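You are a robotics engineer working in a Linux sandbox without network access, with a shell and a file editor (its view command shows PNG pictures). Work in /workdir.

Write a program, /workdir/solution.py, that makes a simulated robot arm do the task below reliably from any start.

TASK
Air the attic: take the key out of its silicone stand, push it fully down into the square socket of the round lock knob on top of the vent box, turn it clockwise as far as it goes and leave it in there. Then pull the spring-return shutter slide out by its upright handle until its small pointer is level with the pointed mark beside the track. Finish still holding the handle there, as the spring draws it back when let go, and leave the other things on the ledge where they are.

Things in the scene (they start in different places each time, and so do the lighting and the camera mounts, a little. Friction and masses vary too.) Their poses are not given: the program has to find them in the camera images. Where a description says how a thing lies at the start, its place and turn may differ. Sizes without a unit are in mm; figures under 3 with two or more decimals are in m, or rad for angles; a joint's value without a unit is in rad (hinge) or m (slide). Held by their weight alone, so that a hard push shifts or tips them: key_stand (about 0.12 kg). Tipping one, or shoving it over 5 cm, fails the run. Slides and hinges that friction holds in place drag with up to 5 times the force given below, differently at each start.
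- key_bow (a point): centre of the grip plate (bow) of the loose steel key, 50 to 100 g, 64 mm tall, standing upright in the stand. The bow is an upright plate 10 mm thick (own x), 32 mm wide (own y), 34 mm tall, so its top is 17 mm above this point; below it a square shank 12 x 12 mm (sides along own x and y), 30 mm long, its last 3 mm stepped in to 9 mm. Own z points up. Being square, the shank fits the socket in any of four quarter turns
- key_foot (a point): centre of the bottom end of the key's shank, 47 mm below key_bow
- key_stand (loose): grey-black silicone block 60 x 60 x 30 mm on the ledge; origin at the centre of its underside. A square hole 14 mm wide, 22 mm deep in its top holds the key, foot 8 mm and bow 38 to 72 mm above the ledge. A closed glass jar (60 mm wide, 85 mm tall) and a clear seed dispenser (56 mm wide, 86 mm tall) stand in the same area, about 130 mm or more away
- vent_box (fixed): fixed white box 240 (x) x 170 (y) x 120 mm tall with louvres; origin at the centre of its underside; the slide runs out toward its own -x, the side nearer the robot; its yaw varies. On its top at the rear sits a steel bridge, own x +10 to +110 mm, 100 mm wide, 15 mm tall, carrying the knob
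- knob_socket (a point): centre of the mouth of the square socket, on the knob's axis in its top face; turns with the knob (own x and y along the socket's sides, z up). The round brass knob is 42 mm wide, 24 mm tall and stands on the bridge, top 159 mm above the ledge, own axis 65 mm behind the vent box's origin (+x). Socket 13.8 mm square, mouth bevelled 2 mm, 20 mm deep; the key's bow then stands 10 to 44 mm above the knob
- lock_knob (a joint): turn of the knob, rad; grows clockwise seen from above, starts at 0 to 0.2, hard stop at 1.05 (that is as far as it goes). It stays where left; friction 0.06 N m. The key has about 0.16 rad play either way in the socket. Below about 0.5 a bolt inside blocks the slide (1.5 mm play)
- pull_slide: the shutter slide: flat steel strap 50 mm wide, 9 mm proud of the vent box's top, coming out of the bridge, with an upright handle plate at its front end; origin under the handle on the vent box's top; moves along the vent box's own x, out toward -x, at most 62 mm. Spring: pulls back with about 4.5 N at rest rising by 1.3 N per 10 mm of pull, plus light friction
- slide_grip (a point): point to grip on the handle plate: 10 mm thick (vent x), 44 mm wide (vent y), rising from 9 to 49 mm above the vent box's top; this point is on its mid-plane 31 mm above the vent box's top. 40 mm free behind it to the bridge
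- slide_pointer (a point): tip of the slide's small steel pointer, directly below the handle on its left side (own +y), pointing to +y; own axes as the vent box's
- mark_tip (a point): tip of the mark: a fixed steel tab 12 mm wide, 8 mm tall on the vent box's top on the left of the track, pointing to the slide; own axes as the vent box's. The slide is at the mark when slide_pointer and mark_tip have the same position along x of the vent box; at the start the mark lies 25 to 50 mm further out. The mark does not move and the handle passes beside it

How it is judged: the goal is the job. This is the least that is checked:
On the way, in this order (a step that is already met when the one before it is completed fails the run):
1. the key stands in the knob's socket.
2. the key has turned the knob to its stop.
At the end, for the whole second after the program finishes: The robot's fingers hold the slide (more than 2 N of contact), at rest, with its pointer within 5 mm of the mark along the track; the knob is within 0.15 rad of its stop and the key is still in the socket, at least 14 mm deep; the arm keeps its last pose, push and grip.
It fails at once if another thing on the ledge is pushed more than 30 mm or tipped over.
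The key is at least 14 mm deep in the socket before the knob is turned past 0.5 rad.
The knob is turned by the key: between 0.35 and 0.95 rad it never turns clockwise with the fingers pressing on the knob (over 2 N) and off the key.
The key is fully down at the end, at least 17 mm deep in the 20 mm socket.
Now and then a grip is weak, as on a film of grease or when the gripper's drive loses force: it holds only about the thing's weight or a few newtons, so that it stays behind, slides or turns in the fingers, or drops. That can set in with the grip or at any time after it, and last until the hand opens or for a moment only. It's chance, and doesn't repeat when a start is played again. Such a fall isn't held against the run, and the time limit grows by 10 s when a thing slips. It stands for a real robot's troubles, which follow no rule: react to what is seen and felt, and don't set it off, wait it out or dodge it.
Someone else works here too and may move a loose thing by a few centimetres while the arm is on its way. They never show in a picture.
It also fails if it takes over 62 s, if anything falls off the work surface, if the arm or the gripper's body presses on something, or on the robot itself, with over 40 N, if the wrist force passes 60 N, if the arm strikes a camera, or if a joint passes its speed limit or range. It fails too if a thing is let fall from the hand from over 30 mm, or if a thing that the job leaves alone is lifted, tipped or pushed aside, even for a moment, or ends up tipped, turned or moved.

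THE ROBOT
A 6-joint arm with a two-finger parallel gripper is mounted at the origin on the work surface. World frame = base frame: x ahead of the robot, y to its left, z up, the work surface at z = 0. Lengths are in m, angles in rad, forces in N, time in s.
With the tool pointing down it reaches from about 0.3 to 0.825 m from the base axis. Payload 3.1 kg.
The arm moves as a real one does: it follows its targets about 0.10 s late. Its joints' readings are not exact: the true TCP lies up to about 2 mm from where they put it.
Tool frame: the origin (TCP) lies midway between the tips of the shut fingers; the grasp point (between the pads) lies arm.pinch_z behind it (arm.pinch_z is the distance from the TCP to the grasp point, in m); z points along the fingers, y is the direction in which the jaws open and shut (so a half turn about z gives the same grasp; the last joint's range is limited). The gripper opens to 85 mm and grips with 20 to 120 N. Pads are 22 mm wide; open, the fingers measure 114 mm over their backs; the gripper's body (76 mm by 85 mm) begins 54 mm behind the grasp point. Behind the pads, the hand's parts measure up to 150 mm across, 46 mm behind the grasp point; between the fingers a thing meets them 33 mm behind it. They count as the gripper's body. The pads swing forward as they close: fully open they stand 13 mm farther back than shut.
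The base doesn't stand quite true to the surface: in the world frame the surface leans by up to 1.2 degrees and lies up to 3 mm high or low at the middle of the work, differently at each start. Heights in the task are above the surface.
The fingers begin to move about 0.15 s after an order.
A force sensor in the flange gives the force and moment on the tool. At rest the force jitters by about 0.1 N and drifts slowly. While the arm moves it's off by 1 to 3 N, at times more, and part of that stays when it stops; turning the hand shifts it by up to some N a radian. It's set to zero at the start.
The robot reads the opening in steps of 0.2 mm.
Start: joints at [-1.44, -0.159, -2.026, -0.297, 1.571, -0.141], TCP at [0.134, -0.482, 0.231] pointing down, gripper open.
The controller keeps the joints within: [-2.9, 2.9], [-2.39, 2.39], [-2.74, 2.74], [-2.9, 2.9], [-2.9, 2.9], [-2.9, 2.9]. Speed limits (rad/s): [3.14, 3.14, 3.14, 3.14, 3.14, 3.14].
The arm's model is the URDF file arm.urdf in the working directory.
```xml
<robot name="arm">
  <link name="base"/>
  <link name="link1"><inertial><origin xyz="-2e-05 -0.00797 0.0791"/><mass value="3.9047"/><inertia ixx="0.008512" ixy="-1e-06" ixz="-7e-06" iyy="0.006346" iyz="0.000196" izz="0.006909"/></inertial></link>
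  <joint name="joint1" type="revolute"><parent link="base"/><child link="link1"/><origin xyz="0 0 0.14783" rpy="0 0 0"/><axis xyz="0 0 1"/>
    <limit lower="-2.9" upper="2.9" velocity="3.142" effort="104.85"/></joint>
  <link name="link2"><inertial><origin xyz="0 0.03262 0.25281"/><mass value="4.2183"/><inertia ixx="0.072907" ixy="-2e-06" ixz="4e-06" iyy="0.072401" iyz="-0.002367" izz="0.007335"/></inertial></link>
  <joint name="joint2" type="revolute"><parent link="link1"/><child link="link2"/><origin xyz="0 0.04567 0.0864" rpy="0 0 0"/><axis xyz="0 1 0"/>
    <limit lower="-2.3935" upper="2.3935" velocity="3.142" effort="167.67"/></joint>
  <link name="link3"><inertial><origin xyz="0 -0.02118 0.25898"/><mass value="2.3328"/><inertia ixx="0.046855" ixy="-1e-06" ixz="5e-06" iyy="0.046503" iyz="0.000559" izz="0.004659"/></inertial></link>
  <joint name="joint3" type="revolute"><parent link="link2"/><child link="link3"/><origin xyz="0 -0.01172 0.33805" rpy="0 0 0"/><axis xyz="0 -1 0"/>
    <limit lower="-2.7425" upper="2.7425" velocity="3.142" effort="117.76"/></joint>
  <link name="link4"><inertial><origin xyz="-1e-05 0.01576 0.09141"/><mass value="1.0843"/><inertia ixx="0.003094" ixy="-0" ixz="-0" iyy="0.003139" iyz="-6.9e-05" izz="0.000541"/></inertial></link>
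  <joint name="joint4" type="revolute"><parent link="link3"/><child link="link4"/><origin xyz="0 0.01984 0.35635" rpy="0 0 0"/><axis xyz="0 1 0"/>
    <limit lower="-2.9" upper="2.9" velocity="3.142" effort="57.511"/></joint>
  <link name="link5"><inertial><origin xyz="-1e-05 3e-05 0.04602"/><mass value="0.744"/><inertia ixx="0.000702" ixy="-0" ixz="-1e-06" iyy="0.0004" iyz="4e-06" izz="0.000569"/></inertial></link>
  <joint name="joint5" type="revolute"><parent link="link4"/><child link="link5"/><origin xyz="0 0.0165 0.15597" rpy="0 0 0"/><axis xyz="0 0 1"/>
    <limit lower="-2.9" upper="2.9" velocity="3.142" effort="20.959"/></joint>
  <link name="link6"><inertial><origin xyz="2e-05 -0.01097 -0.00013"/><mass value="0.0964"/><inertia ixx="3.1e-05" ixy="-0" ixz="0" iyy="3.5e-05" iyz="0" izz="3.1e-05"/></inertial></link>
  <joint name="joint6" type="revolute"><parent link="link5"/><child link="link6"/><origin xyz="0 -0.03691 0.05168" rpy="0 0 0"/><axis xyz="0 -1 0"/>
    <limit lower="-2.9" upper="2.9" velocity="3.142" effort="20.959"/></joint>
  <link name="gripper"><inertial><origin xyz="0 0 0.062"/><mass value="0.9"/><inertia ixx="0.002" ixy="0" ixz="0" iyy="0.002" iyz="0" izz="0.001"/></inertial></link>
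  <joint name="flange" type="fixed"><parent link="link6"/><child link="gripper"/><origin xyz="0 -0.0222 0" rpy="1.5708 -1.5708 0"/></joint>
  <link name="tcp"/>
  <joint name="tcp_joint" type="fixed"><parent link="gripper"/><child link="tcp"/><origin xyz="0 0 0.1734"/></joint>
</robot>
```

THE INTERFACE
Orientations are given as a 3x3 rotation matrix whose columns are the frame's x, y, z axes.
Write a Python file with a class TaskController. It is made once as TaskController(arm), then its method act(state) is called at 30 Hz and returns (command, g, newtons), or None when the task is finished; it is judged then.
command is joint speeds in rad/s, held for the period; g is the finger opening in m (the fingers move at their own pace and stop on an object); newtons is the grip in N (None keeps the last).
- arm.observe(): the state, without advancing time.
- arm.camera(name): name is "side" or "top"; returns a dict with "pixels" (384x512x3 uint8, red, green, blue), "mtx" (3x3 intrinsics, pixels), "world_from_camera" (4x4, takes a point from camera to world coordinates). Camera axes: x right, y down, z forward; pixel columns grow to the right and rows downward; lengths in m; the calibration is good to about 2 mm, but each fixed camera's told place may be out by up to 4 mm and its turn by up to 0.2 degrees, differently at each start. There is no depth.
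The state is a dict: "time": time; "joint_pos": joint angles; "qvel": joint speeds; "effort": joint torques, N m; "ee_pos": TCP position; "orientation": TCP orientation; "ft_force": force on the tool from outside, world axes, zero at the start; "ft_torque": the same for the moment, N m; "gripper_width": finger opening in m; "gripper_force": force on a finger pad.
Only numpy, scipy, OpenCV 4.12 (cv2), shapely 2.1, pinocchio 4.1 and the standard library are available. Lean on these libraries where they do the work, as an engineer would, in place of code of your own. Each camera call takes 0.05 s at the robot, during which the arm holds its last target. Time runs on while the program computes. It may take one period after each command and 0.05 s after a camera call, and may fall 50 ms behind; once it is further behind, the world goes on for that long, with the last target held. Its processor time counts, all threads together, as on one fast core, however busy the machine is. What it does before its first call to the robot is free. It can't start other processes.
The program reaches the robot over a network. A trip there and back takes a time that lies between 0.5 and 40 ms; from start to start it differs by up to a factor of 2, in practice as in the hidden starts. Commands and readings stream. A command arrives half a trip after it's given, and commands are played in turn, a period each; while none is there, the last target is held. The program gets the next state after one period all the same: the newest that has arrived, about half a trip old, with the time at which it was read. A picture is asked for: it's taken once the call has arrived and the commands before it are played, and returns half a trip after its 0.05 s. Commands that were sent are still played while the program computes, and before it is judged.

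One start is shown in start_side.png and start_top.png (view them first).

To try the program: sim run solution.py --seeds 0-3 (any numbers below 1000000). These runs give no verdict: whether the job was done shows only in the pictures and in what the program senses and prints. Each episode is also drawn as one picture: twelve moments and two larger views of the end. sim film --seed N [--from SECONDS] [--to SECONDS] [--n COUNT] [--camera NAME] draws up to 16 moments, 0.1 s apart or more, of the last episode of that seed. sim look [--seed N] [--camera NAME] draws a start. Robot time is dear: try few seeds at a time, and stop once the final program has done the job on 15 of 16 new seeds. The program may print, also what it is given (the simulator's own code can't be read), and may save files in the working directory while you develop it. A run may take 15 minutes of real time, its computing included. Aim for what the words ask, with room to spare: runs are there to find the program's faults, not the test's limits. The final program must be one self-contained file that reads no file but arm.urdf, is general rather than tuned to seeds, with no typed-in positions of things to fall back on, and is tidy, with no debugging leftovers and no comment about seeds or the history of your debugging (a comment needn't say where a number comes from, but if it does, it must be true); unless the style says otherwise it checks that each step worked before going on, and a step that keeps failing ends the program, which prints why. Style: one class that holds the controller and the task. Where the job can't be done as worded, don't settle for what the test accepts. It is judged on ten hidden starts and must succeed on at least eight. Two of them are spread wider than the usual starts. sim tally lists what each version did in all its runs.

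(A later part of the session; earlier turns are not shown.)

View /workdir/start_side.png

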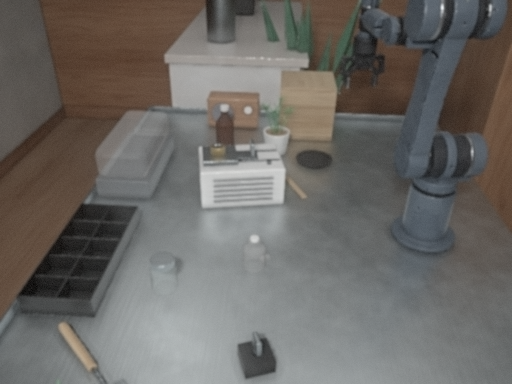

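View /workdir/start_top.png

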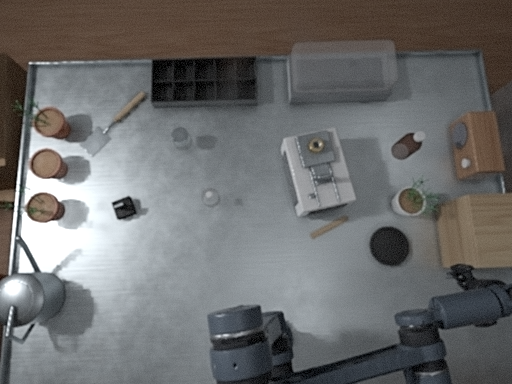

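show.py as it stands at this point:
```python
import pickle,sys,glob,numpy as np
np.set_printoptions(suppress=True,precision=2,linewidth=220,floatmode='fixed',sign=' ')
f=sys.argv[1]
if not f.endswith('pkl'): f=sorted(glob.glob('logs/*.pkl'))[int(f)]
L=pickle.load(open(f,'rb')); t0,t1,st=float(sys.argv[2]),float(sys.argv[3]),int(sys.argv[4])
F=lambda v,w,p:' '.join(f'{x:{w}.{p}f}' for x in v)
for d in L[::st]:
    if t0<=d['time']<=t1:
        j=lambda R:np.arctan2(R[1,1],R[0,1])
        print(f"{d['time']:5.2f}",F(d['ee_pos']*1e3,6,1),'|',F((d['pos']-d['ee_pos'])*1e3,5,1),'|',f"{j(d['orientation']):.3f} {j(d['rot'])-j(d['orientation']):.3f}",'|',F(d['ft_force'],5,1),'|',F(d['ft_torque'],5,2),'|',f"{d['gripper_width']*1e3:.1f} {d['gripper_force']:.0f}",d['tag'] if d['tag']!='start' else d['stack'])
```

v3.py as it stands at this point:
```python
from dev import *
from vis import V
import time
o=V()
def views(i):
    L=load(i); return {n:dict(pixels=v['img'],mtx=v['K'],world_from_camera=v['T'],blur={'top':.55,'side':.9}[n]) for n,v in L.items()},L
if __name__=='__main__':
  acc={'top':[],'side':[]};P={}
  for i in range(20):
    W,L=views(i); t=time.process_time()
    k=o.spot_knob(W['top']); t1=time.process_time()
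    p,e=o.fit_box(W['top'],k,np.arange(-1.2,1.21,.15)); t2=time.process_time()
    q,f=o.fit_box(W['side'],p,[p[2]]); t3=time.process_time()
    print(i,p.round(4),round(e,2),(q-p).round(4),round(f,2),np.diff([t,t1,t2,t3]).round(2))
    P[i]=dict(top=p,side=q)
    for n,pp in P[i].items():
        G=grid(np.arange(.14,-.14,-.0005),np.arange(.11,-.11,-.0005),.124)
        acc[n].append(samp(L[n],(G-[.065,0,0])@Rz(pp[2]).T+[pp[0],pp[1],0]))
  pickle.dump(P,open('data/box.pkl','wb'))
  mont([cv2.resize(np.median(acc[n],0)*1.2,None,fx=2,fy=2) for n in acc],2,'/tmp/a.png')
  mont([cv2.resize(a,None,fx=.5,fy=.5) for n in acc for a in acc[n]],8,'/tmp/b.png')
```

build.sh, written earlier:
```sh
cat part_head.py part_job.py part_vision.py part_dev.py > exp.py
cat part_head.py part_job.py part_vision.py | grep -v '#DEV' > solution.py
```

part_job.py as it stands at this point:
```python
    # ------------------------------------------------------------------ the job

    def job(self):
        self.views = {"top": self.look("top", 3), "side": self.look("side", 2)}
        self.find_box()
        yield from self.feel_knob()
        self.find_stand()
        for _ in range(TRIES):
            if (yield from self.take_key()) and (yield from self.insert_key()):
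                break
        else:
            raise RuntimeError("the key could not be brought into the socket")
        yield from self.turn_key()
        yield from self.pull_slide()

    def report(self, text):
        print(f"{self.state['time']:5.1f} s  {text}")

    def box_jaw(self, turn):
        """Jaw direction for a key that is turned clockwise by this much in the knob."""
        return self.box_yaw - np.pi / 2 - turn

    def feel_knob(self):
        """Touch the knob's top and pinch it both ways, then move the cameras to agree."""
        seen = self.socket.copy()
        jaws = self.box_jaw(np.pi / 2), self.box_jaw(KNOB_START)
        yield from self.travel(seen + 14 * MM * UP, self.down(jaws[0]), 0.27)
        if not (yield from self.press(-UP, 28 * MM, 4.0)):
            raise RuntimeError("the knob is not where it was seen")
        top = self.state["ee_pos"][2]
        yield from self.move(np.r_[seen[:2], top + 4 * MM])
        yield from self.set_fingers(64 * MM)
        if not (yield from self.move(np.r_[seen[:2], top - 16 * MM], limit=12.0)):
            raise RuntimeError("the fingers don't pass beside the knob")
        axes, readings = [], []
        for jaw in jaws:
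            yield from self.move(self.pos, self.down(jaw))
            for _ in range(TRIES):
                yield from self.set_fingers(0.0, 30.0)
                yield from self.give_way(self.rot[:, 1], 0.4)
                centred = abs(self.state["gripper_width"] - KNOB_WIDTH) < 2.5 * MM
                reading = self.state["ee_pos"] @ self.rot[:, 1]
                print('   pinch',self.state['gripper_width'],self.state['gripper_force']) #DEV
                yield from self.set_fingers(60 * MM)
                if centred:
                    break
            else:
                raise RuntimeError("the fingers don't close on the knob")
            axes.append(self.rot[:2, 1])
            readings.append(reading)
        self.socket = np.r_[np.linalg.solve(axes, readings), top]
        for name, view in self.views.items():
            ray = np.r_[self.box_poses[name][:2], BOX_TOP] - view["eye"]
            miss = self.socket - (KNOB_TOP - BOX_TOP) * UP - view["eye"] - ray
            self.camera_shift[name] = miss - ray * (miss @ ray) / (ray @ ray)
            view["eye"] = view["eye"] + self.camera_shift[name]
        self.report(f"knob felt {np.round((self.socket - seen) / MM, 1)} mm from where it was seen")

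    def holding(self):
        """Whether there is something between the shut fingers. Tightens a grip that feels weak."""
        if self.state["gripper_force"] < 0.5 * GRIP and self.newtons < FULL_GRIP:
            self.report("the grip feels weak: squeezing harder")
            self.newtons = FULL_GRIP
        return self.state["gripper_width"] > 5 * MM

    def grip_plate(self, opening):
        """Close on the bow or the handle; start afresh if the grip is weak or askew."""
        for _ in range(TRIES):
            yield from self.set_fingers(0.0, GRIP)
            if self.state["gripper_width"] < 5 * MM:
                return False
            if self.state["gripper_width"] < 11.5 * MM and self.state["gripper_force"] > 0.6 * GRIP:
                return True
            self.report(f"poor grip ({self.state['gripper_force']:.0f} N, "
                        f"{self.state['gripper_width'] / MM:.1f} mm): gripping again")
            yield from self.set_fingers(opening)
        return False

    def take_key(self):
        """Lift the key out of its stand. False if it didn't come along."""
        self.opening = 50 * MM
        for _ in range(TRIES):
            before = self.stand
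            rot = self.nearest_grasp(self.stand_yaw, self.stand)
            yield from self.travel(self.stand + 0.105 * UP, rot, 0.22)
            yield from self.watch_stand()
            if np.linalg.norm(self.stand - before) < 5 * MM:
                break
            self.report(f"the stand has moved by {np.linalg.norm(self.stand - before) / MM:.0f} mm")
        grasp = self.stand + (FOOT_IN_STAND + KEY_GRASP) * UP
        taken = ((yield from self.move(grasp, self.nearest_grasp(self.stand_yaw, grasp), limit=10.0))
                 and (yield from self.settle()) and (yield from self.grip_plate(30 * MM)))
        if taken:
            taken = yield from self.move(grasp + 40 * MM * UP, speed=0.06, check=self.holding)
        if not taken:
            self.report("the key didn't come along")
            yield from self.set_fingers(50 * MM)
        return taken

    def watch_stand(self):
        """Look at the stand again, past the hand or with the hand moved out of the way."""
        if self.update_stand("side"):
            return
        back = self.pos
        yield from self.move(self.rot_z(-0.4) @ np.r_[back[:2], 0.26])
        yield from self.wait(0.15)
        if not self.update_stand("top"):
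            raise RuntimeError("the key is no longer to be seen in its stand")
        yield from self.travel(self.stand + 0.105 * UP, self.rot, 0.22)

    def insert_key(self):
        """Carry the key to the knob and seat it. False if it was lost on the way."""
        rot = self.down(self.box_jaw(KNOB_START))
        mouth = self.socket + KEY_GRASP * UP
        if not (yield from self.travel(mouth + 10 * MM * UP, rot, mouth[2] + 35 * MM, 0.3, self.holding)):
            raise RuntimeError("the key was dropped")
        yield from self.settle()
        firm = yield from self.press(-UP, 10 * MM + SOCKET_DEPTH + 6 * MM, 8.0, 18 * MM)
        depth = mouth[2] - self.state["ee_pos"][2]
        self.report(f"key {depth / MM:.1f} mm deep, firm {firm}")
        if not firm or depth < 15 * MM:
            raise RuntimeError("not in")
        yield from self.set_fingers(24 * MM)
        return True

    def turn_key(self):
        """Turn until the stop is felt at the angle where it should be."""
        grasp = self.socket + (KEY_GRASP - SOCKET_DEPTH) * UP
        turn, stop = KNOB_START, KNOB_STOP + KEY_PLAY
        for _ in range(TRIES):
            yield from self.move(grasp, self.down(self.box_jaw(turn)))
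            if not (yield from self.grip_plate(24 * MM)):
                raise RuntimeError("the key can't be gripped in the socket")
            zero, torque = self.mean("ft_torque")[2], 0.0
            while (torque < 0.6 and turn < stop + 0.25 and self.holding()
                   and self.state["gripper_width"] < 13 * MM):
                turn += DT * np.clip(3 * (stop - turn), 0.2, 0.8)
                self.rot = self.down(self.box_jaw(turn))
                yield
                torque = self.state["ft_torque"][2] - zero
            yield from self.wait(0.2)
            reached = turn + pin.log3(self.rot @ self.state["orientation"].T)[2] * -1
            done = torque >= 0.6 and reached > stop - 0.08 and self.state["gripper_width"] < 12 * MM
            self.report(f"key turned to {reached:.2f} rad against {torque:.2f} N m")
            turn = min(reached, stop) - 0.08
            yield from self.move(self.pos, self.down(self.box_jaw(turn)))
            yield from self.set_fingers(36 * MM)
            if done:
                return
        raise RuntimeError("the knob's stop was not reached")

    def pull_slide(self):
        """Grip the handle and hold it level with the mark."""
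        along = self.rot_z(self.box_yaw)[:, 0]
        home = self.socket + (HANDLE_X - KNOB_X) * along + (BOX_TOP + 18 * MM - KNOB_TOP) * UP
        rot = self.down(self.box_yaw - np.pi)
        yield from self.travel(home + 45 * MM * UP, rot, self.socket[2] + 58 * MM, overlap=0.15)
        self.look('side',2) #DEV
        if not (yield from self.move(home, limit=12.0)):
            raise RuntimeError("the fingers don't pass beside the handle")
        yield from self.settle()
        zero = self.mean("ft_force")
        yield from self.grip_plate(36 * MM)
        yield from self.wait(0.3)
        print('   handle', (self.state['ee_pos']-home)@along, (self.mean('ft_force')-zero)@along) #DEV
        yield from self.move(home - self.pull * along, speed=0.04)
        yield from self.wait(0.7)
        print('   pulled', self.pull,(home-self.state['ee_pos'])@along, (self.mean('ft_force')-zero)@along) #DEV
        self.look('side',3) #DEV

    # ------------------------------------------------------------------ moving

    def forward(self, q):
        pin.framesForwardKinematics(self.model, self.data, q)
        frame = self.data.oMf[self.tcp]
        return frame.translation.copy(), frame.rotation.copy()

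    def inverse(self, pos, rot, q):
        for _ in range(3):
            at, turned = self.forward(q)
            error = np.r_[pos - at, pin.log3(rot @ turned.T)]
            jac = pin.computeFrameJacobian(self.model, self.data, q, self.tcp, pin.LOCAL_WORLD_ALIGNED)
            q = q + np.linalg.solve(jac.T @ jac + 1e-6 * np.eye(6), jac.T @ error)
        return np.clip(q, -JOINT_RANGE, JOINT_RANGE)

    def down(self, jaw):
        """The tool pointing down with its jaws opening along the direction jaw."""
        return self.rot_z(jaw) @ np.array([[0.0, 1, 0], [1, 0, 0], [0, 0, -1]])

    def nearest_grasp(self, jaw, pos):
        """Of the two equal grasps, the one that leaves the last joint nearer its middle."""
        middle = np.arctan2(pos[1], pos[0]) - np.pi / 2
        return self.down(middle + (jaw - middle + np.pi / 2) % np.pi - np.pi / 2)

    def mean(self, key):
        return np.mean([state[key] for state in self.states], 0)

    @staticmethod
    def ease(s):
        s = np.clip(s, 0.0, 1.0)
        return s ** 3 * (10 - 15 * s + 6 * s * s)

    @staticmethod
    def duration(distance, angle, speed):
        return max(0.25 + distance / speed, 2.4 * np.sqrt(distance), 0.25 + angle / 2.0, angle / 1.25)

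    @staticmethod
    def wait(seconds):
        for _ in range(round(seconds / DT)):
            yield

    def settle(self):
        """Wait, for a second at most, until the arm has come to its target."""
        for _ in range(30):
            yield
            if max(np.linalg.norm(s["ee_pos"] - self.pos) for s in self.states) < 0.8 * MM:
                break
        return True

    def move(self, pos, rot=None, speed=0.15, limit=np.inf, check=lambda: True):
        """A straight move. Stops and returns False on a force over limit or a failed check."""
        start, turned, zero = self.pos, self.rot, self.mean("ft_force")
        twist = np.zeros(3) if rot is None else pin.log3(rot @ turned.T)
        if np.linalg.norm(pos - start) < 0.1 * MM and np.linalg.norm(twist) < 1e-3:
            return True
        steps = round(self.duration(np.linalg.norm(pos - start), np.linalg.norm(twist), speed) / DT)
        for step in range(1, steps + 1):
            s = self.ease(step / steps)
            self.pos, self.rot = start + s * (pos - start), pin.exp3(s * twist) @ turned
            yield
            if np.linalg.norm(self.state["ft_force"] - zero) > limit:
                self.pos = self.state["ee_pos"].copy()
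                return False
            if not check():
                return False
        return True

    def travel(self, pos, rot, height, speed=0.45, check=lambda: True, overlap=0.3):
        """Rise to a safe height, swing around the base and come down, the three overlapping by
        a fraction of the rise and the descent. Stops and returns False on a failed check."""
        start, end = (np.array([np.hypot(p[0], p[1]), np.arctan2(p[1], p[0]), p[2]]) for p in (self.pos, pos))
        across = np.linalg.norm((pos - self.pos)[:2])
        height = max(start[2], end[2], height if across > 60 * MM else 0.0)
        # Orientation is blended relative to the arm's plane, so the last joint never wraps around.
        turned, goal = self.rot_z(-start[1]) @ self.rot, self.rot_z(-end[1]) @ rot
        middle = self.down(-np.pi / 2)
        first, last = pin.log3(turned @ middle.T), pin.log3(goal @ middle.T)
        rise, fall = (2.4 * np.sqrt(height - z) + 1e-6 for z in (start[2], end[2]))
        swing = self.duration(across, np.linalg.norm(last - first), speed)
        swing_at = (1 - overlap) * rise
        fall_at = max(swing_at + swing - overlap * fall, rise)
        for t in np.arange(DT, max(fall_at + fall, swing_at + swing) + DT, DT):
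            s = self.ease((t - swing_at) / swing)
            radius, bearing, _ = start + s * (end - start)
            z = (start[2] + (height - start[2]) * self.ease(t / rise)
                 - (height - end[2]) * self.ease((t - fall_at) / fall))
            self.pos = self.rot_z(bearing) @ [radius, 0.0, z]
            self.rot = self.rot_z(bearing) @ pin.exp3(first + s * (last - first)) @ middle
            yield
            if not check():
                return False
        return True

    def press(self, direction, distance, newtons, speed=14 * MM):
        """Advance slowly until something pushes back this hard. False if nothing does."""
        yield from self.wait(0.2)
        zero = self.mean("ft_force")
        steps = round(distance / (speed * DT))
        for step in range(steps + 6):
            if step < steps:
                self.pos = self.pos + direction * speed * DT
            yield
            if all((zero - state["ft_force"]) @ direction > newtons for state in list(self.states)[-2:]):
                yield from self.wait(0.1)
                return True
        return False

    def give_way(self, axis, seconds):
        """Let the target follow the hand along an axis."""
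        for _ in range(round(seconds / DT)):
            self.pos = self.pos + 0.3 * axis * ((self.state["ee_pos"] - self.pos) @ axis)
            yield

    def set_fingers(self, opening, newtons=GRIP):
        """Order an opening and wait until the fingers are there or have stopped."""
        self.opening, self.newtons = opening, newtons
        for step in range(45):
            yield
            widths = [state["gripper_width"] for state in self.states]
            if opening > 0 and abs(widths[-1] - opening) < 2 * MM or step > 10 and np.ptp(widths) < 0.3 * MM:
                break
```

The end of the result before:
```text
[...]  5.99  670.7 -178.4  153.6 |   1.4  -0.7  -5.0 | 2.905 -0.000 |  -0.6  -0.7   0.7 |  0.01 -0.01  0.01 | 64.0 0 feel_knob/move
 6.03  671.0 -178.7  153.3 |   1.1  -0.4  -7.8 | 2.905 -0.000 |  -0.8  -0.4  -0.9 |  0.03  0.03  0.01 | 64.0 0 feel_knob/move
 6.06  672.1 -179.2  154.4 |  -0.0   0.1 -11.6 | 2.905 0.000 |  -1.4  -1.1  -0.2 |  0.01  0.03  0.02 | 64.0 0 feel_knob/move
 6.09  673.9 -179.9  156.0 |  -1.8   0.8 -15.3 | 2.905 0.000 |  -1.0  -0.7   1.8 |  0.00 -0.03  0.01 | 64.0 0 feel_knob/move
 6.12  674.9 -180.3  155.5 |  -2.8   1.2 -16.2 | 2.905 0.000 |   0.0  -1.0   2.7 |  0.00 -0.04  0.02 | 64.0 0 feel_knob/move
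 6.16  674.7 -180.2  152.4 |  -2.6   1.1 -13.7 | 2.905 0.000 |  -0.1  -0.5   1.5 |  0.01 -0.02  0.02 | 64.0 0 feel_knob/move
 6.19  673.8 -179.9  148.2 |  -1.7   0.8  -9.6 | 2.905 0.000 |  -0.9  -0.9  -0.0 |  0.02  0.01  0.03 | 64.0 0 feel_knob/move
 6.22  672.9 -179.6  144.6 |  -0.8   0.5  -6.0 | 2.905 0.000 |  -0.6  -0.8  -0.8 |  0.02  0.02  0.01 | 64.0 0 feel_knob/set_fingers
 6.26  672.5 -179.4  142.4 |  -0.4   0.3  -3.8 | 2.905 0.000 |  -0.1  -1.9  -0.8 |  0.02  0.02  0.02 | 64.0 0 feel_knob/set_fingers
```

```bash
cd /workdir; python -c "
import cv2,numpy as np
o=[]
for s,c in ((0,(867,850)),(1,(867,850))):
    i=cv2.imread(f'pics/film_24_{s}.png'); o.append(cv2.resize(i[c[1]-70:c[1]+50,c[0]-50:c[0]+50],None,fx=7,fy=7,interpolation=cv2.INTER_CUBIC))
cv2.imwrite('/tmp/a.png',np.hstack(o))"; python show.py logs/1799215466844116250.pkl 4.3 9.7 3;python show.py logs/1799215466844116250.pkl 13.1 13.9 1;  python show.py logs/1799215466844116250.pkl 18.5 20 1
```

View /tmp/a.png

```text
 4.39  577.9  -85.8  160.7 |   0.2   0.0  -1.3 | 2.857 -0.000 |   2.9  -1.7  -0.4 | -0.07 -0.09  0.01 | 0.0 0 feel_knob/press
 4.49  577.9  -85.9  159.3 |   0.2   0.1  -1.3 | 2.857 0.000 |   2.3  -1.1   2.0 |  0.03  0.02  0.01 | 0.0 2 feel_knob/press
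 4.59  578.4  -85.9  159.2 |  -0.3   0.2  -2.1 | 2.858 -0.000 |  -3.9   0.2   9.7 |  0.33  1.34  0.03 | 0.0 5 feel_knob/press/wait
 4.69  578.6  -86.0  159.1 |  -0.5   0.2  -2.0 | 2.858 -0.000 |  -9.5   1.2  14.3 |  0.60  2.35  0.04 | 0.0 7 feel_knob/move
 4.79  578.6  -86.0  159.1 |  -0.5   0.2   0.3 | 2.858 -0.000 |  -9.7   1.2  14.4 |  0.61  2.40  0.04 | 0.0 7 feel_knob/move
 4.89  578.6  -86.0  159.1 |  -0.5   0.2   3.5 | 2.858 -0.000 |  -9.4   1.4  14.2 |  0.59  2.39  0.05 | 0.0 7 feel_knob/move
 4.99  578.1  -85.9  159.2 |   0.0   0.1   3.9 | 2.857 0.000 |   4.9  -2.1   7.7 | -0.04 -0.42 -0.01 | 0.0 4 feel_knob/set_fingers
 5.09  577.9  -85.8  159.2 |   0.2   0.1   3.9 | 2.857 0.000 |   7.5  -2.2   5.8 | -0.16 -0.99 -0.02 | 0.0 3 feel_knob/set_fingers
 5.19  577.9  -85.9  159.4 |   0.2   0.1   3.7 | 2.857 0.000 |   5.1  -2.6   7.8 | -0.15 -0.53 -0.01 | 5.8 4 feel_knob/set_fingers
 5.29  577.5  -85.7  159.0 |   0.6  -0.0   4.1 | 2.857 -0.000 |  -4.6  -0.0  12.3 |  0.35  1.33  0.01 | 20.8 6 feel_knob/set_fingers
 5.39  576.8  -85.5  157.9 |   1.3  -0.3   5.3 | 2.857 -0.000 |   3.4  -1.0   0.1 | -0.01 -0.14  0.01 | 35.8 0 feel_knob/set_fingers
 5.49  576.3  -85.4  157.6 |   1.8  -0.4   5.6 | 2.857 -0.000 |   3.2  -1.8   0.5 | -0.04 -0.08  0.00 | 50.7 0 feel_knob/set_fingers
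 5.59  575.8  -85.3  157.1 |   2.3  -0.5   5.9 | 2.857 0.000 |   2.5  -1.5  -0.7 | -0.04 -0.10  0.01 | 63.5 0 feel_knob/move
 5.69  576.7  -85.6  159.2 |   1.4  -0.2  -0.3 | 2.857 0.000 |   3.3  -2.0   0.3 | -0.06 -0.11  0.00 | 64.0 0 feel_knob/move
 5.79  577.2  -85.7  159.3 |   0.9  -0.0  -9.2 | 2.857 0.000 |   2.6  -2.2  -1.4 | -0.02 -0.04  0.01 | 64.0 0 feel_knob/move
 5.89  580.9  -86.7  158.3 |  -2.8   1.0 -14.4 | 2.857 0.000 |   3.7  -2.7   2.0 | -0.06 -0.15  0.01 | 64.0 0 feel_knob/move
 5.99  578.7  -86.1  147.8 |  -0.7   0.4  -4.7 | 2.857 0.000 |   3.7  -0.6  -0.8 | -0.03 -0.10  0.01 | 64.0 0 feel_knob/set_fingers
 6.09  578.6  -86.1  145.1 |  -0.5   0.3  -1.9 | 2.857 0.000 |   3.4  -1.3  -0.4 | -0.03 -0.10  0.00 | 64.0 0 feel_knob/set_fingers
 6.19  578.5  -86.1  144.4 |  -0.4   0.3  -1.2 | 2.857 0.000 |   3.3  -1.5  -0.5 | -0.04 -0.12  0.01 | 58.2 0 feel_knob/set_fingers
 6.29  578.8  -86.1  144.2 |  -0.7   0.4  -1.0 | 2.857 0.000 |  14.5  -5.2   2.5 | -0.69 -2.55  0.03 | 43.4 7 feel_knob/set_fingers
 6.39  579.5  -86.3  144.8 |  -1.4   0.6  -1.7 | 2.855 0.002 |  13.9  -3.7   0.1 | -0.36 -1.86 -0.00 | 40.8 37 feel_knob/set_fingers
 6.49  579.5  -86.3  144.8 |  -0.6   0.4  -1.7 | 2.855 0.002 |  13.6  -3.3  -0.7 | -0.34 -1.74 -0.01 | 40.8 37 feel_knob/give_way
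 6.59  579.5  -86.4  144.7 |  -0.2   0.3  -1.6 | 2.855 0.002 |   8.4  -2.1   6.4 | -0.19 -0.75 -0.02 | 40.8 37 feel_knob/give_way
 6.69  579.6  -86.4  144.7 |  -0.1   0.2  -1.5 | 2.855 0.002 |   5.3  -1.5  11.0 | -0.06 -0.14 -0.05 | 40.8 38 feel_knob/give_way
 6.79  579.6  -86.4  144.6 |   0.0   0.2  -1.5 | 2.855 0.002 |   4.3  -1.4  12.3 | -0.05  0.07 -0.06 | 40.8 38 feel_knob/give_way
 6.89  579.6  -86.4  144.7 |   0.0   0.2  -1.6 | 2.854 0.003 |   3.0  -1.4  14.1 | -0.01  0.20 -0.03 | 40.3 54 feel_knob/set_fingers
 6.99  579.7  -86.4  144.8 |  -0.0   0.2  -1.6 | 2.854 0.003 |   2.1  -0.4  14.8 |  0.11  0.55 -0.05 | 40.3 54 feel_knob/set_fingers
 7.09  578.3  -86.0  141.3 |   1.3  -0.2   1.8 | 2.855 0.002 |   2.9  -0.9  -1.9 | -0.02 -0.10  0.01 | 51.0 0 feel_knob/set_fingers
 7.19  578.5  -86.0  141.6 |   1.1  -0.2   1.5 | 2.856 0.004 |   3.1  -0.9  -0.1 | -0.01 -0.08  0.01 | 59.9 0 feel_knob/move
 7.29  578.6  -86.0  141.6 |   1.0  -0.2   1.5 | 2.856 0.035 |   3.2  -0.9  -0.2 | -0.03 -0.11  0.01 | 60.1 0 feel_knob/move
 7.39  578.3  -85.9  141.2 |   1.3  -0.2   1.9 | 2.885 0.093 |   3.1  -1.2   0.6 | -0.04 -0.11  0.00 | 60.1 0 feel_knob/move
 7.49  578.3  -86.0  141.2 |   1.4  -0.2   1.9 | 2.962 0.164 |   2.7  -0.6   0.6 | -0.01 -0.09 -0.00 | 60.1 0 feel_knob/move
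 7.59  578.3  -86.0  141.2 |   1.4  -0.2   1.9 | 3.097 -6.056 |   2.0  -0.6  -0.6 | -0.00 -0.06 -0.00 | 60.1 0 feel_knob/move
 7.69  578.3  -86.0  141.2 |   1.4  -0.2   1.9 | -2.999 0.269 |   0.3   0.3   0.3 |  0.01 -0.02 -0.00 | 60.1 0 feel_knob/move
 7.79  578.3  -86.0  141.3 |   1.3  -0.2   1.9 | -2.778 0.282 |  -0.7   0.8   0.1 |  0.02  0.03  0.00 | 60.1 0 feel_knob/move
 7.89  578.3  -86.0  141.2 |   1.3  -0.2   1.9 | -2.547 0.262 |  -1.6   0.9   0.4 |  0.01  0.08  0.01 | 60.1 0 feel_knob/move
 7.99  578.3  -86.0  141.2 |   1.4  -0.2   1.9 | -2.333 0.214 |  -5.0  -1.0  -0.4 |  0.00  0.14  0.02 | 60.1 0 feel_knob/move
 8.09  578.3  -86.0  141.2 |   1.4  -0.2   1.9 | -2.159 0.148 |  -5.1   0.0   0.4 |  0.00  0.16  0.03 | 60.1 0 feel_knob/move
 8.19  578.3  -86.0  141.2 |   1.4  -0.2   1.9 | -2.040 0.077 |  -5.6  -0.7   0.3 | -0.03  0.19  0.04 | 60.1 0 feel_knob/move
 8.29  578.3  -85.9  141.2 |   1.3  -0.2   1.9 | -1.980 0.025 |  -5.8  -1.4  -0.1 | -0.04  0.21  0.04 | 60.1 0 feel_knob/move
 8.39  578.6  -86.1  141.7 |   1.0  -0.1   1.5 | -1.961 0.006 |  -6.5  -1.8   0.2 | -0.04  0.23  0.03 | 60.1 0 feel_knob/set_fingers
 8.49  578.9  -86.2  142.1 |   0.7  -0.0   1.0 | -1.957 0.002 |  -6.0  -1.6  -0.3 | -0.04  0.22  0.04 | 58.6 0 feel_knob/set_fingers
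 8.59  578.6  -88.9  142.8 |   1.0   2.7   0.4 | -1.959 0.004 | -13.4  -4.0   5.6 | -1.34  1.77 -0.04 | 44.4 6 feel_knob/set_fingers
 8.69  578.5  -90.1  143.1 |   1.1   3.9  -0.0 | -1.962 0.007 | -22.8   3.6  15.6 |  0.77  3.42 -0.05 | 41.4 35 feel_knob/set_fingers
 8.79  578.5  -90.1  143.2 |   0.4   2.0  -0.0 | -1.963 0.008 | -21.8   3.4  13.8 |  0.80  3.25 -0.04 | 41.4 35 feel_knob/give_way
 8.89  578.5  -90.1  143.2 |  -0.1   0.8  -0.0 | -1.960 0.005 | -21.7   3.5  13.8 |  0.81  3.16 -0.19 | 41.4 35 feel_knob/give_way
 8.99  578.5  -90.1  143.2 |  -0.3   0.4  -0.0 | -1.958 0.003 | -22.3   3.8  14.3 |  0.82  3.29 -0.25 | 41.4 35 feel_knob/give_way
 9.09  578.5  -90.1  143.2 |  -0.3   0.2  -0.0 | -1.958 0.003 | -23.0   4.3  14.2 |  0.83  3.39 -0.26 | 41.4 35 feel_knob/give_way
 9.19  578.5  -90.1  143.3 |  -0.3   0.2  -0.1 | -1.957 0.002 | -23.9   3.8  15.6 |  0.82  3.47 -0.27 | 40.8 53 feel_knob/set_fingers
 9.29  578.5  -90.1  143.3 |  -0.4   0.2  -0.2 | -1.957 0.002 | -24.8   4.6  16.0 |  0.91  3.84 -0.27 | 40.8 53 feel_knob/set_fingers
 9.39  578.2  -90.1  142.0 |  -0.0   0.2   1.1 | -1.957 0.002 |  -8.6  -1.4  -2.0 | -0.04  0.36  0.04 | 51.5 0 feel_knob/set_fingers
 9.64  578.3  -90.3  142.2 |  -0.2   0.4   1.6 | -1.956 0.001 |  -5.3  -2.3  -1.1 | -0.05  0.20  0.03 | 60.1 0 take_key/travel
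13.12  338.3  283.6   46.3 |  -0.1  -0.1  -0.2 | 0.019 -0.000 |  -4.2 -13.0   0.4 | -0.43  0.15  0.13 | 50.0 0 take_key/grip_plate/set_fingers
13.16  338.3  283.6   46.3 |  -0.1  -0.1  -0.2 | 0.019 -0.000 |  -4.2 -13.1   0.4 | -0.43  0.15  0.12 | 50.0 0 take_key/grip_plate/set_fingers
13.19  338.3  283.6   46.3 |  -0.1  -0.1  -0.2 | 0.019 -0.000 |  -4.0 -12.8   0.2 | -0.43  0.15  0.14 | 50.0 0 take_key/grip_plate/set_fingers
13.22  338.3  283.6   46.3 |  -0.1  -0.1  -0.2 | 0.019 -0.000 |  -4.5 -13.3   0.4 | -0.43  0.15  0.13 | 50.0 0 take_key/grip_plate/set_fingers
13.26  338.3  283.5   46.2 |  -0.1  -0.0  -0.1 | 0.019 -0.000 |  -4.0 -13.1   0.2 | -0.43  0.15  0.14 | 50.0 0 take_key/grip_plate/set_fingers
13.29  338.2  283.5   46.2 |  -0.0  -0.0  -0.1 | 0.019 -0.000 |  -4.4 -12.9   0.3 | -0.44  0.15  0.14 | 48.7 0 take_key/grip_plate/set_fingers
13.32  338.2  283.5   46.1 |  -0.0  -0.0  -0.0 | 0.019 -0.000 |  -4.4 -13.3   0.0 | -0.44  0.16  0.13 | 44.1 0 take_key/grip_plate/set_fingers
13.36  338.2  283.4   46.1 |   0.0   0.0   0.0 | 0.019 -0.000 |  -4.5 -12.9   0.2 | -0.44  0.16  0.14 | 39.3 0 take_key/grip_plate/set_fingers
13.39  338.2  283.4   46.0 |   0.1   0.0   0.1 | 0.019 -0.000 |  -4.1 -13.1   0.4 | -0.44  0.16  0.13 | 34.3 0 take_key/grip_plate/set_fingers
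13.43  338.1  283.4   46.0 |   0.1   0.1   0.1 | 0.019 -0.000 |  -4.4 -12.9   0.3 | -0.43  0.16  0.13 | 29.2 0 take_key/grip_plate/set_fingers
13.46  338.1  283.4   46.0 |   0.1   0.1   0.1 | 0.019 -0.000 |  -4.6 -12.8   0.1 | -0.43  0.16  0.12 | 24.3 0 take_key/grip_plate/set_fingers
13.49  338.1  283.4   45.9 |   0.1   0.1   0.2 | 0.019 -0.000 |  -4.9 -12.8   0.2 | -0.43  0.17  0.12 | 19.1 0 take_key/grip_plate/set_fingers
13.53  338.1  283.4   45.9 |   0.1   0.1   0.2 | 0.019 -0.000 |  -4.4 -13.1   0.5 | -0.42  0.17  0.13 | 14.2 0 take_key/grip_plate/set_fingers
13.56  338.1  283.4   45.9 |   0.1   0.1   0.2 | 0.019 -0.000 |  -3.1 -12.1   0.6 | -0.28 -0.09  0.12 | 9.4 30 take_key/grip_plate/set_fingers
13.59  338.1  283.4   45.9 |   0.1   0.1   0.2 | 0.019 -0.000 |  -4.7 -13.1   1.3 | -0.43  0.19  0.13 | 9.2 53 take_key/grip_plate/set_fingers
13.62  338.1  283.4   45.9 |   0.1   0.1   0.2 | 0.019 -0.000 |  -5.0 -13.3   0.9 | -0.46  0.27  0.13 | 9.2 53 take_key/grip_plate/set_fingers
13.66  338.1  283.4   45.9 |   0.1   0.1   0.2 | 0.019 -0.000 |  -4.7 -13.4   1.1 | -0.47  0.27  0.13 | 9.2 53 take_key/grip_plate/set_fingers
13.69  338.1  283.4   45.9 |   0.1   0.1   0.2 | 0.019 -0.000 |  -4.6 -12.9   1.4 | -0.44  0.22  0.13 | 9.2 53 take_key/move
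13.72  338.1  283.4   45.9 |   0.1   0.1   0.3 | 0.019 -0.000 |  -5.3 -13.5   1.4 | -0.44  0.22  0.13 | 9.2 53 take_key/move
13.76  338.1  283.4   45.9 |   0.1   0.1   0.6 | 0.019 -0.000 |  -4.8 -13.2   1.2 | -0.45  0.21  0.13 | 9.2 53 take_key/move
13.79  338.1  283.4   45.9 |   0.1   0.1   1.1 | 0.019 -0.000 |  -5.0 -13.3   1.1 | -0.45  0.23  0.13 | 9.2 53 take_key/move
13.82  338.1  283.4   45.9 |   0.1   0.1   1.9 | 0.019 -0.000 |  -4.8 -13.2   1.3 | -0.45  0.22  0.13 | 9.2 53 take_key/move
13.86  338.1  283.4   45.9 |   0.1   0.1   2.9 | 0.019 -0.000 |  -5.1 -13.5   1.1 | -0.45  0.23  0.13 | 9.2 53 take_key/move
13.89  338.1  283.4   45.9 |   0.1   0.1   4.3 | 0.019 -0.000 |  -4.6 -13.1   0.9 | -0.45  0.22  0.13 | 9.2 53 take_key/move
18.52  578.3  -90.3  195.4 |   0.2   0.2  -1.7 | -1.955 0.000 |  -6.0  -1.9   0.1 | -0.04  0.20  0.03 | 9.2 53 insert_key/press
18.56  578.3  -90.3  194.9 |   0.2   0.1  -1.7 | -1.955 0.000 |  -6.6  -1.6   0.2 | -0.04  0.22  0.04 | 9.2 53 insert_key/press
18.59  578.3  -90.3  194.3 |   0.2   0.1  -1.7 | -1.955 0.000 |  -6.3  -1.4   0.2 | -0.04  0.21  0.03 | 9.2 53 insert_key/press
18.62  578.3  -90.3  193.7 |   0.2   0.2  -1.7 | -1.955 0.000 |  -6.4  -1.1  -1.2 | -0.04  0.22  0.03 | 9.2 53 insert_key/press
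18.66  578.3  -90.3  193.1 |   0.2   0.2  -1.7 | -1.955 0.000 |  -5.8  -1.4  -1.1 | -0.03  0.21  0.04 | 9.2 53 insert_key/press
18.69  578.3  -90.3  192.5 |   0.2   0.1  -1.7 | -1.955 0.000 |  -6.4  -1.4  -0.6 | -0.04  0.22  0.03 | 9.2 53 insert_key/press
18.73  578.6  -90.3  192.3 |  -0.1   0.2  -2.1 | -1.955 0.000 |  -6.8  -1.2   1.6 | -0.02  0.29  0.04 | 9.2 53 insert_key/press
18.76  578.8  -90.4  192.2 |  -0.3   0.3  -2.7 | -1.955 0.000 |  -7.4  -1.1   3.9 | -0.01  0.39  0.03 | 9.2 53 insert_key/press
18.79  579.1  -90.5  192.2 |  -0.6   0.3  -3.3 | -1.955 0.000 |  -7.1  -1.2   5.0 | -0.00  0.40  0.04 | 9.2 54 insert_key/press
18.82  579.4  -90.5  192.1 |  -0.9   0.4  -3.8 | -1.955 0.000 |  -7.8  -0.9   7.0 |  0.01  0.52  0.04 | 9.2 54 insert_key/press
18.86  579.7  -90.6  192.1 |  -1.1   0.4  -3.8 | -1.955 0.000 |  -8.1  -0.7   8.8 |  0.01  0.59  0.04 | 9.2 54 insert_key/press/wait
18.89  579.9  -90.6  192.1 |  -1.4   0.5  -3.7 | -1.955 -0.000 |  -8.0  -1.2  10.5 | -0.00  0.64  0.02 | 9.2 55 insert_key/press/wait
18.93  580.1  -90.6  192.0 |  -1.6   0.5  -3.7 | -1.955 -0.000 |  -8.4  -1.4  11.2 | -0.01  0.67  0.03 | 9.2 55 insert_key/press/wait
18.96  580.3  -90.6  192.0 |  -1.8   0.5  -3.7 | -1.955 -0.000 |  -8.4  -1.5  11.4 | -0.00  0.68  0.03 | 9.2 55
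```

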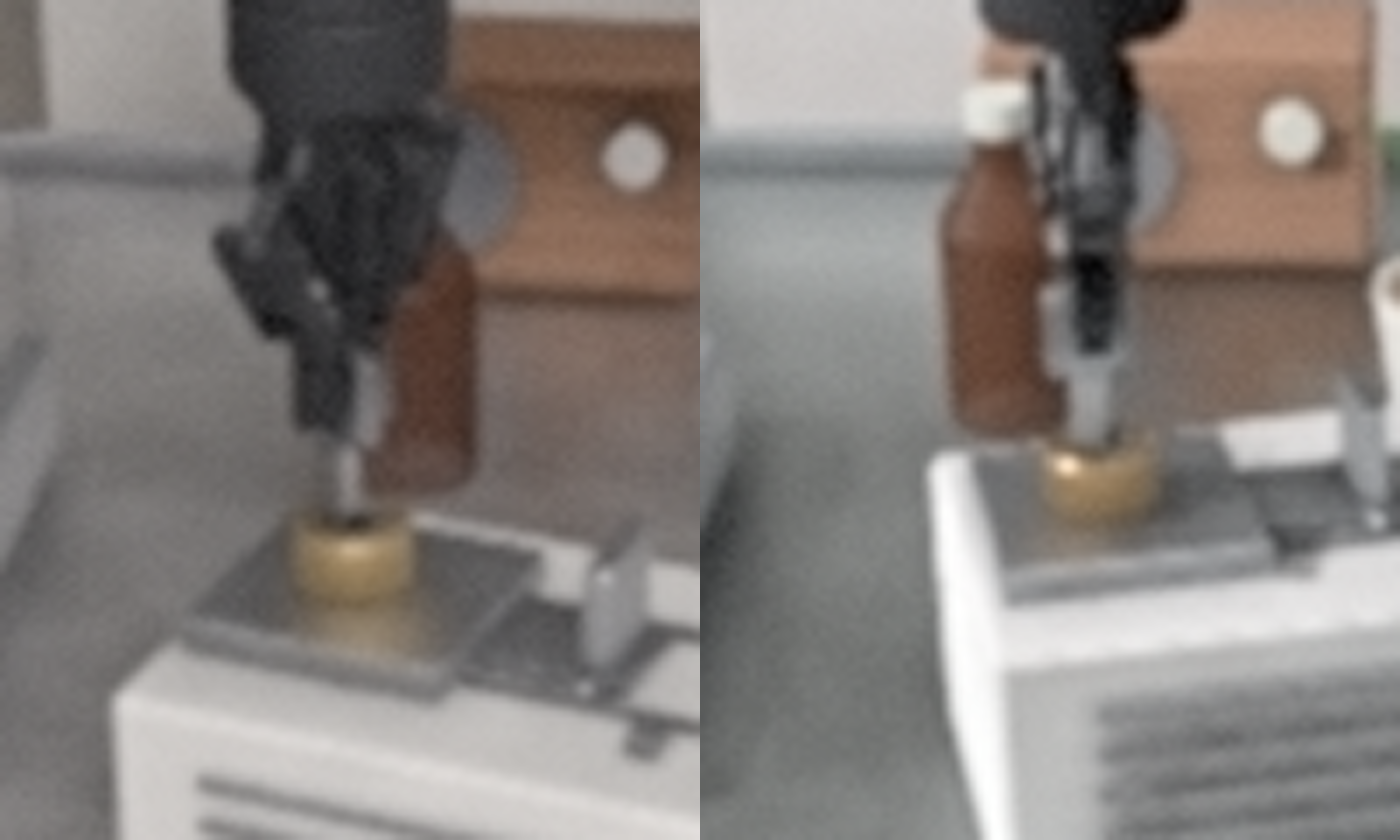

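```bash
cd /workdir; cat > v6.py <<'E'
from v3 import *
P=pickle.load(open('data/box.pkl','rb'))
ims=[];A=[]
for i in range(20):
    W,L=views(i);p=P[i]['top'];v=W['top']
    G=grid(np.arange(.03,-.03,-.00025),np.arange(.03,-.03,-.00025),.159)
    im=samp(L['top'],G@Rz(p[2]).T+[p[0],p[1],0],cv2.INTER_LANCZOS4)
    g=im.mean(-1);w=np.clip(np.percentile(g[70:170,70:170],45)-g,0,None);w[np.hypot(G[...,0],G[...,1])>.012]=0
    c=[(w*G[...,k]).sum()/w.sum() for k in (0,1)]
    z=(G[...,0]-c[0])+1j*(G[...,1]-c[1])
    m=(g*np.exp(-((abs(z)-.008)/.002)**2)*(z/abs(z))**4).sum()
    print(i,np.round(np.array(c)*1e3,1),round(np.angle(m)/4,2),round(abs(m)/1e3))
    ims.append(im*1.4)
mont(ims,5,'/tmp/a.png')
E
python v6.py
```

View /tmp/a.png

```text
0 [ 1.4 -1.3] -0.07 11
1 [ 2.8 -1.8] -0.11 11
2 [ 1.2 -1.5] -0.14 17
3 [ 1.1 -2.7] -0.01 12
4 [ 1.3 -2.2] 0.01 13
5 [ 0.5 -3. ] -0.04 12
6 [0.9 3. ] -0.15 6
7 [ 2.2 -1.9] -0.07 14
8 [ 2.1 -2.4] -0.01 9
9 [ 0.6 -1.1] -0.08 13
10 [ 1.1 -1.4] -0.08 9
11 [ 1.2 -1.9] 0.04 11
12 [-0.2 -0.4] -0.16 8
13 [ 0.1 -0.7] 0.07 7
14 [-0.3 -1.7] -0.05 10
15 [ 0.1 -2.2] -0.09 9
16 [ 1.6 -2.6] -0.05 10
17 [0.5 1.1] -0.22 14
18 [ 1.  -1.3] -0.05 10
19 [ 0.1 -1.3] -0.03 8
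```

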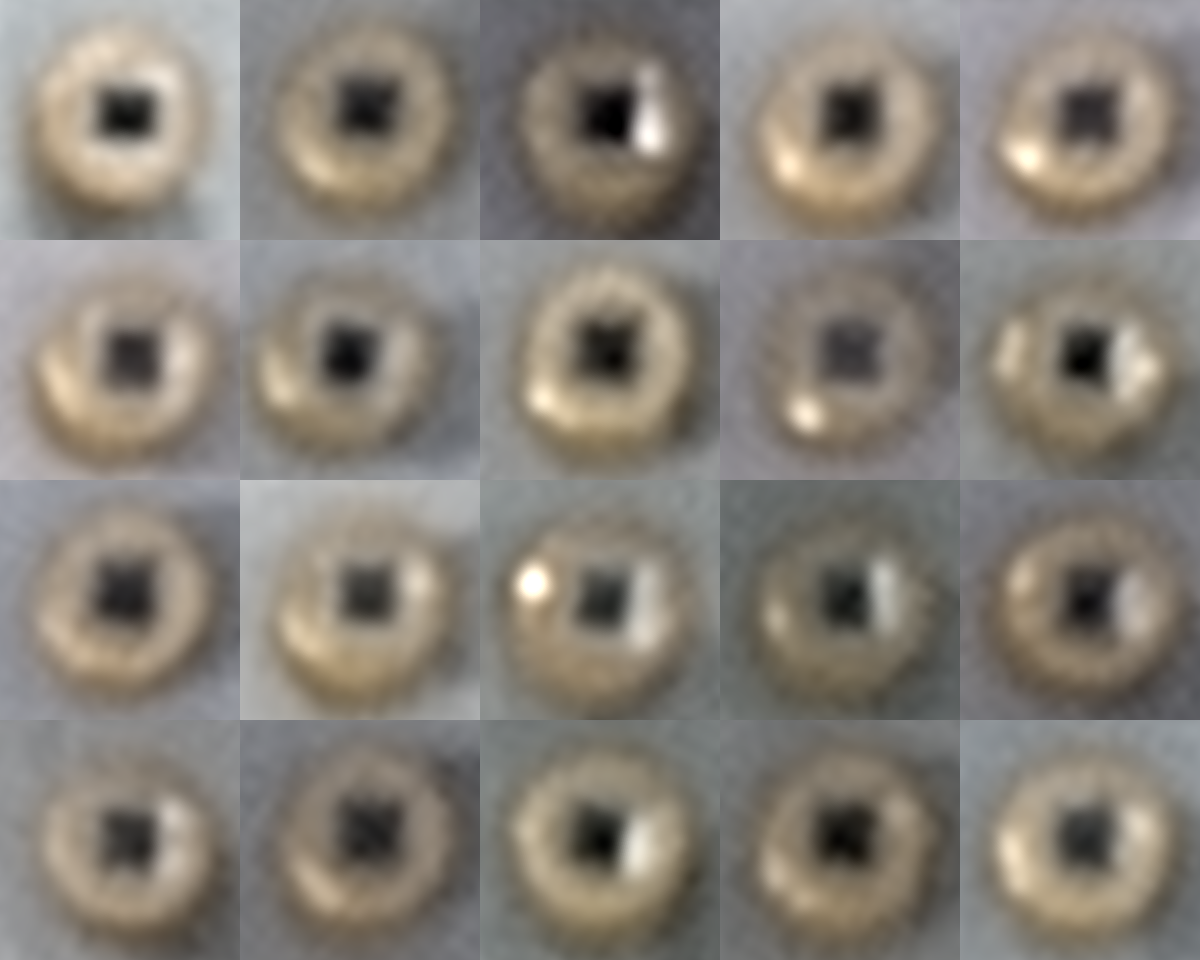

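```bash
cd /workdir; python - <<'E'
s=open('part_job.py').read()
a=s.index("        top = self.state[\"ee_pos\"][2]");b=s.index("        self.socket = np.r_[np.linalg.solve")
s=s[:a]+'''        top = self.contact[2]
        yield from self.move(np.r_[seen[:2], top + 10 * MM])
        yield from self.set_fingers(66 * MM)
        if not (yield from self.move(np.r_[seen[:2], top - 16 * MM], limit=12.0)):
            raise RuntimeError("the fingers don't pass beside the knob")
        axes, readings = [], []
        for jaw in jaws:
            yield from self.move(self.pos, self.down(jaw))
            yield from self.wait(0.3)
            axis, zero = self.rot[:, 1], self.mean("ft_torque")
            while self.opening > KNOB_WIDTH - 8 * MM:
                self.opening -= 20 * MM * DT
                before = self.state
                yield
                push = self.side_force(zero) @ axis
                if abs(push) > 0.8:
                    break
            gap = (before["gripper_width"] - KNOB_WIDTH) / 2
            print('   gap',gap,push,before['ee_pos']) #DEV
            axes.append(axis[:2])
            readings.append(before["ee_pos"] @ axis + np.sign(push) * gap)
            yield from self.set_fingers(66 * MM)
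'''+s[b:]
s=s.replace('''                yield from self.wait(0.1)
                return True''','''                self.contact = self.states[-2]["ee_pos"]
                return True''')
s=s.replace('''    def give_way''','''    def side_force(self, zero):
        """The sideways force near the fingertips, from the moment, which is the quieter signal."""
        return np.cross(UP, self.state["ft_torque"] - zero) / 0.2

    def give_way''')
open('part_job.py','w').write(s)
E
sh build.sh; cat exp.py > exp2.py; cat >> exp2.py <<'E'
    def tap(s,d):
        yield from s.wait(.4); z=s.mean('ft_torque')
        for i in range(60):
            s.pos=s.pos+d*.008*DT; b=s.state
            yield
            if -s.side_force(z)@d>.8: break
        return b['ee_pos']
    def insert_key(s):
        rot=s.down(s.box_jaw(KNOB_START)); mouth=s.socket+KEY_GRASP*UP
        a,b,_=s.rot_z(s.box_yaw-.1).T
        yield from s.travel(mouth+.012*UP,rot,mouth[2]+.035,.3,s.holding)
        yield from s.settle(); s.look('side',3)
        yield from s.move(mouth+.012*UP+.015*b); yield from s.press(-UP,.03,3.)
        top=s.contact[2]; print('top rel',top-mouth[2])
        yield from s.move(s.pos+.012*UP)
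        r=[]
        for d in (b,-a,-b,a):
            p=mouth+d*.036
            if not r: yield from s.move(p+.01*UP)
            else: yield from s.move(s.pos+d*.036)
            p[2]=top-.012
            yield from s.move(p)
            c=yield from s.tap(-d); r.append((c-mouth)@d); yield from s.move(p)
        print('taps b,-a,-b,a',np.array(r)*1e3,'centre a,b',(r[3]-r[1])*500,(r[0]-r[2])*500)
        C=mouth+a*(r[3]-r[1])/2+b*(r[0]-r[2])/2; C[2]=top
        yield from s.move(s.pos+.022*UP); yield from s.move(C+.008*UP); yield from s.settle(); s.look('side',3)
        yield from s.press(-UP,.034,10.,.012); yield from s.wait(.4)
        print('depth',C-s.state['ee_pos']); s.look('side',3)
        if C[2]-s.state['ee_pos'][2]<.015: raise RuntimeError('out')
        yield from s.set_fingers(.024)
        return True
E
sim run exp2.py --seeds 0-2 | grep -v stand
```

```text
seed 0: ran (48.82 s, 0.4 s of it while the program computed)
  peaks (forces smoothed over 0.04 s; joint_speed as a share of its limit): {'wrist_N': 19.73, 'joint_speed': 0.74}
  printed:
    box [ 0.5781 -0.0857  0.158 ] [array([ 0.5791, -0.0862, -0.2909]), array([ 0.5763, -0.0814, -0.2685])] [-0.061 -0.061] [1.0734 3.5967]
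       gap 0.002429999999999998 -0.8565848268019299 [ 0.5779 -0.0859  0.1428]
       gap 0.0027599999999999986 1.8755499322282587 [ 0.5774 -0.0873  0.1428]
     10.5 s  knob felt [ 0.9 -5.1  1.2] mm from where it was seen
    top rel -0.0029242509745790457
    taps b,-a,-b,a [28.1162 32.4839 26.5173 21.2913] centre a,b -5.59633583942051 0.7994821235141509
    depth [-0.0011  0.0002  0.0201]
     41.8 s  key turned to 1.44 rad against 0.62 N m
       handle -0.0003039929527493172 -12.284368707613407
       pulled 0.026000000000000002 0.02346017025811215 8.52806812811002
    logs/1799215597323787826.pkl
seed 1: ran (37.56 s, 0.82 s of it while the program computed)
  peaks (forces smoothed over 0.04 s; joint_speed as a share of its limit): {'wrist_N': 42.54, 'joint_speed': 0.74}
  printed:
    box [ 0.5586 -0.132   0.1594] [array([ 0.5571, -0.1318,  0.2709]), array([ 0.5604, -0.1342,  0.2683])] [-0.079 -0.08 ] [0.8729 2.6694]
       gap 0.0014400000000000003 -2.34849944701367 [ 0.5584 -0.1321  0.1405]
       gap 0.008782499999999999 1.4614911598438476 [ 0.5579 -0.1335  0.1405]
     10.4 s  knob felt [ 3.9 -9.6 -2.4] mm from where it was seen
    top rel 0.0006525662181700032
    taps b,-a,-b,a [27.1677 28.9486 26.1749 26.1151] centre a,b -1.4167650587944836 0.49639954532590747
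    depth [-0.0016  0.0008  0.0026]
    Giving up at 36.1 s: out
    logs/1799215597311008313.pkl
seed 2: ran (49.68 s, 0.54 s of it while the program computed)
  peaks (forces smoothed over 0.04 s; joint_speed as a share of its limit): {'wrist_N': 30.35, 'joint_speed': 0.74}
  printed:
    box [ 0.6721 -0.1791  0.1559] [array([ 0.6712, -0.1799, -0.2307]), array([ 0.6696, -0.1672, -0.2506])] [-0.069 -0.067] [1.2504 3.3872]
       gap 0.003089999999999999 4.31064135197392 [ 0.6719 -0.1793  0.1383]
       gap 0.006142499999999999 0.8905832981209879 [ 0.6712 -0.1799  0.1373]
     10.2 s  knob felt [-4.8 -6.  -1.2] mm from where it was seen
    top rel -0.002797052507093667
    taps b,-a,-b,a [27.9121 31.2453 26.7711 22.6696] centre a,b -4.287842307993473 0.570484586285603
    depth [-0.0007  0.0006  0.0202]
     42.5 s  key turned to 1.42 rad against 0.66 N m
       handle -0.0001300744785119038 -7.568893470721899
       pulled 0.03253924471690543 0.030027155215764777 9.270831779805347
    logs/1799215597340824045.pkl
seed 0 drawn, picture: /workdir/pics/film_27_0.png
seed 1 drawn, picture: /workdir/pics/film_27_1.png
seed 2 drawn, picture: /workdir/pics/film_27_2.png
3 run
```

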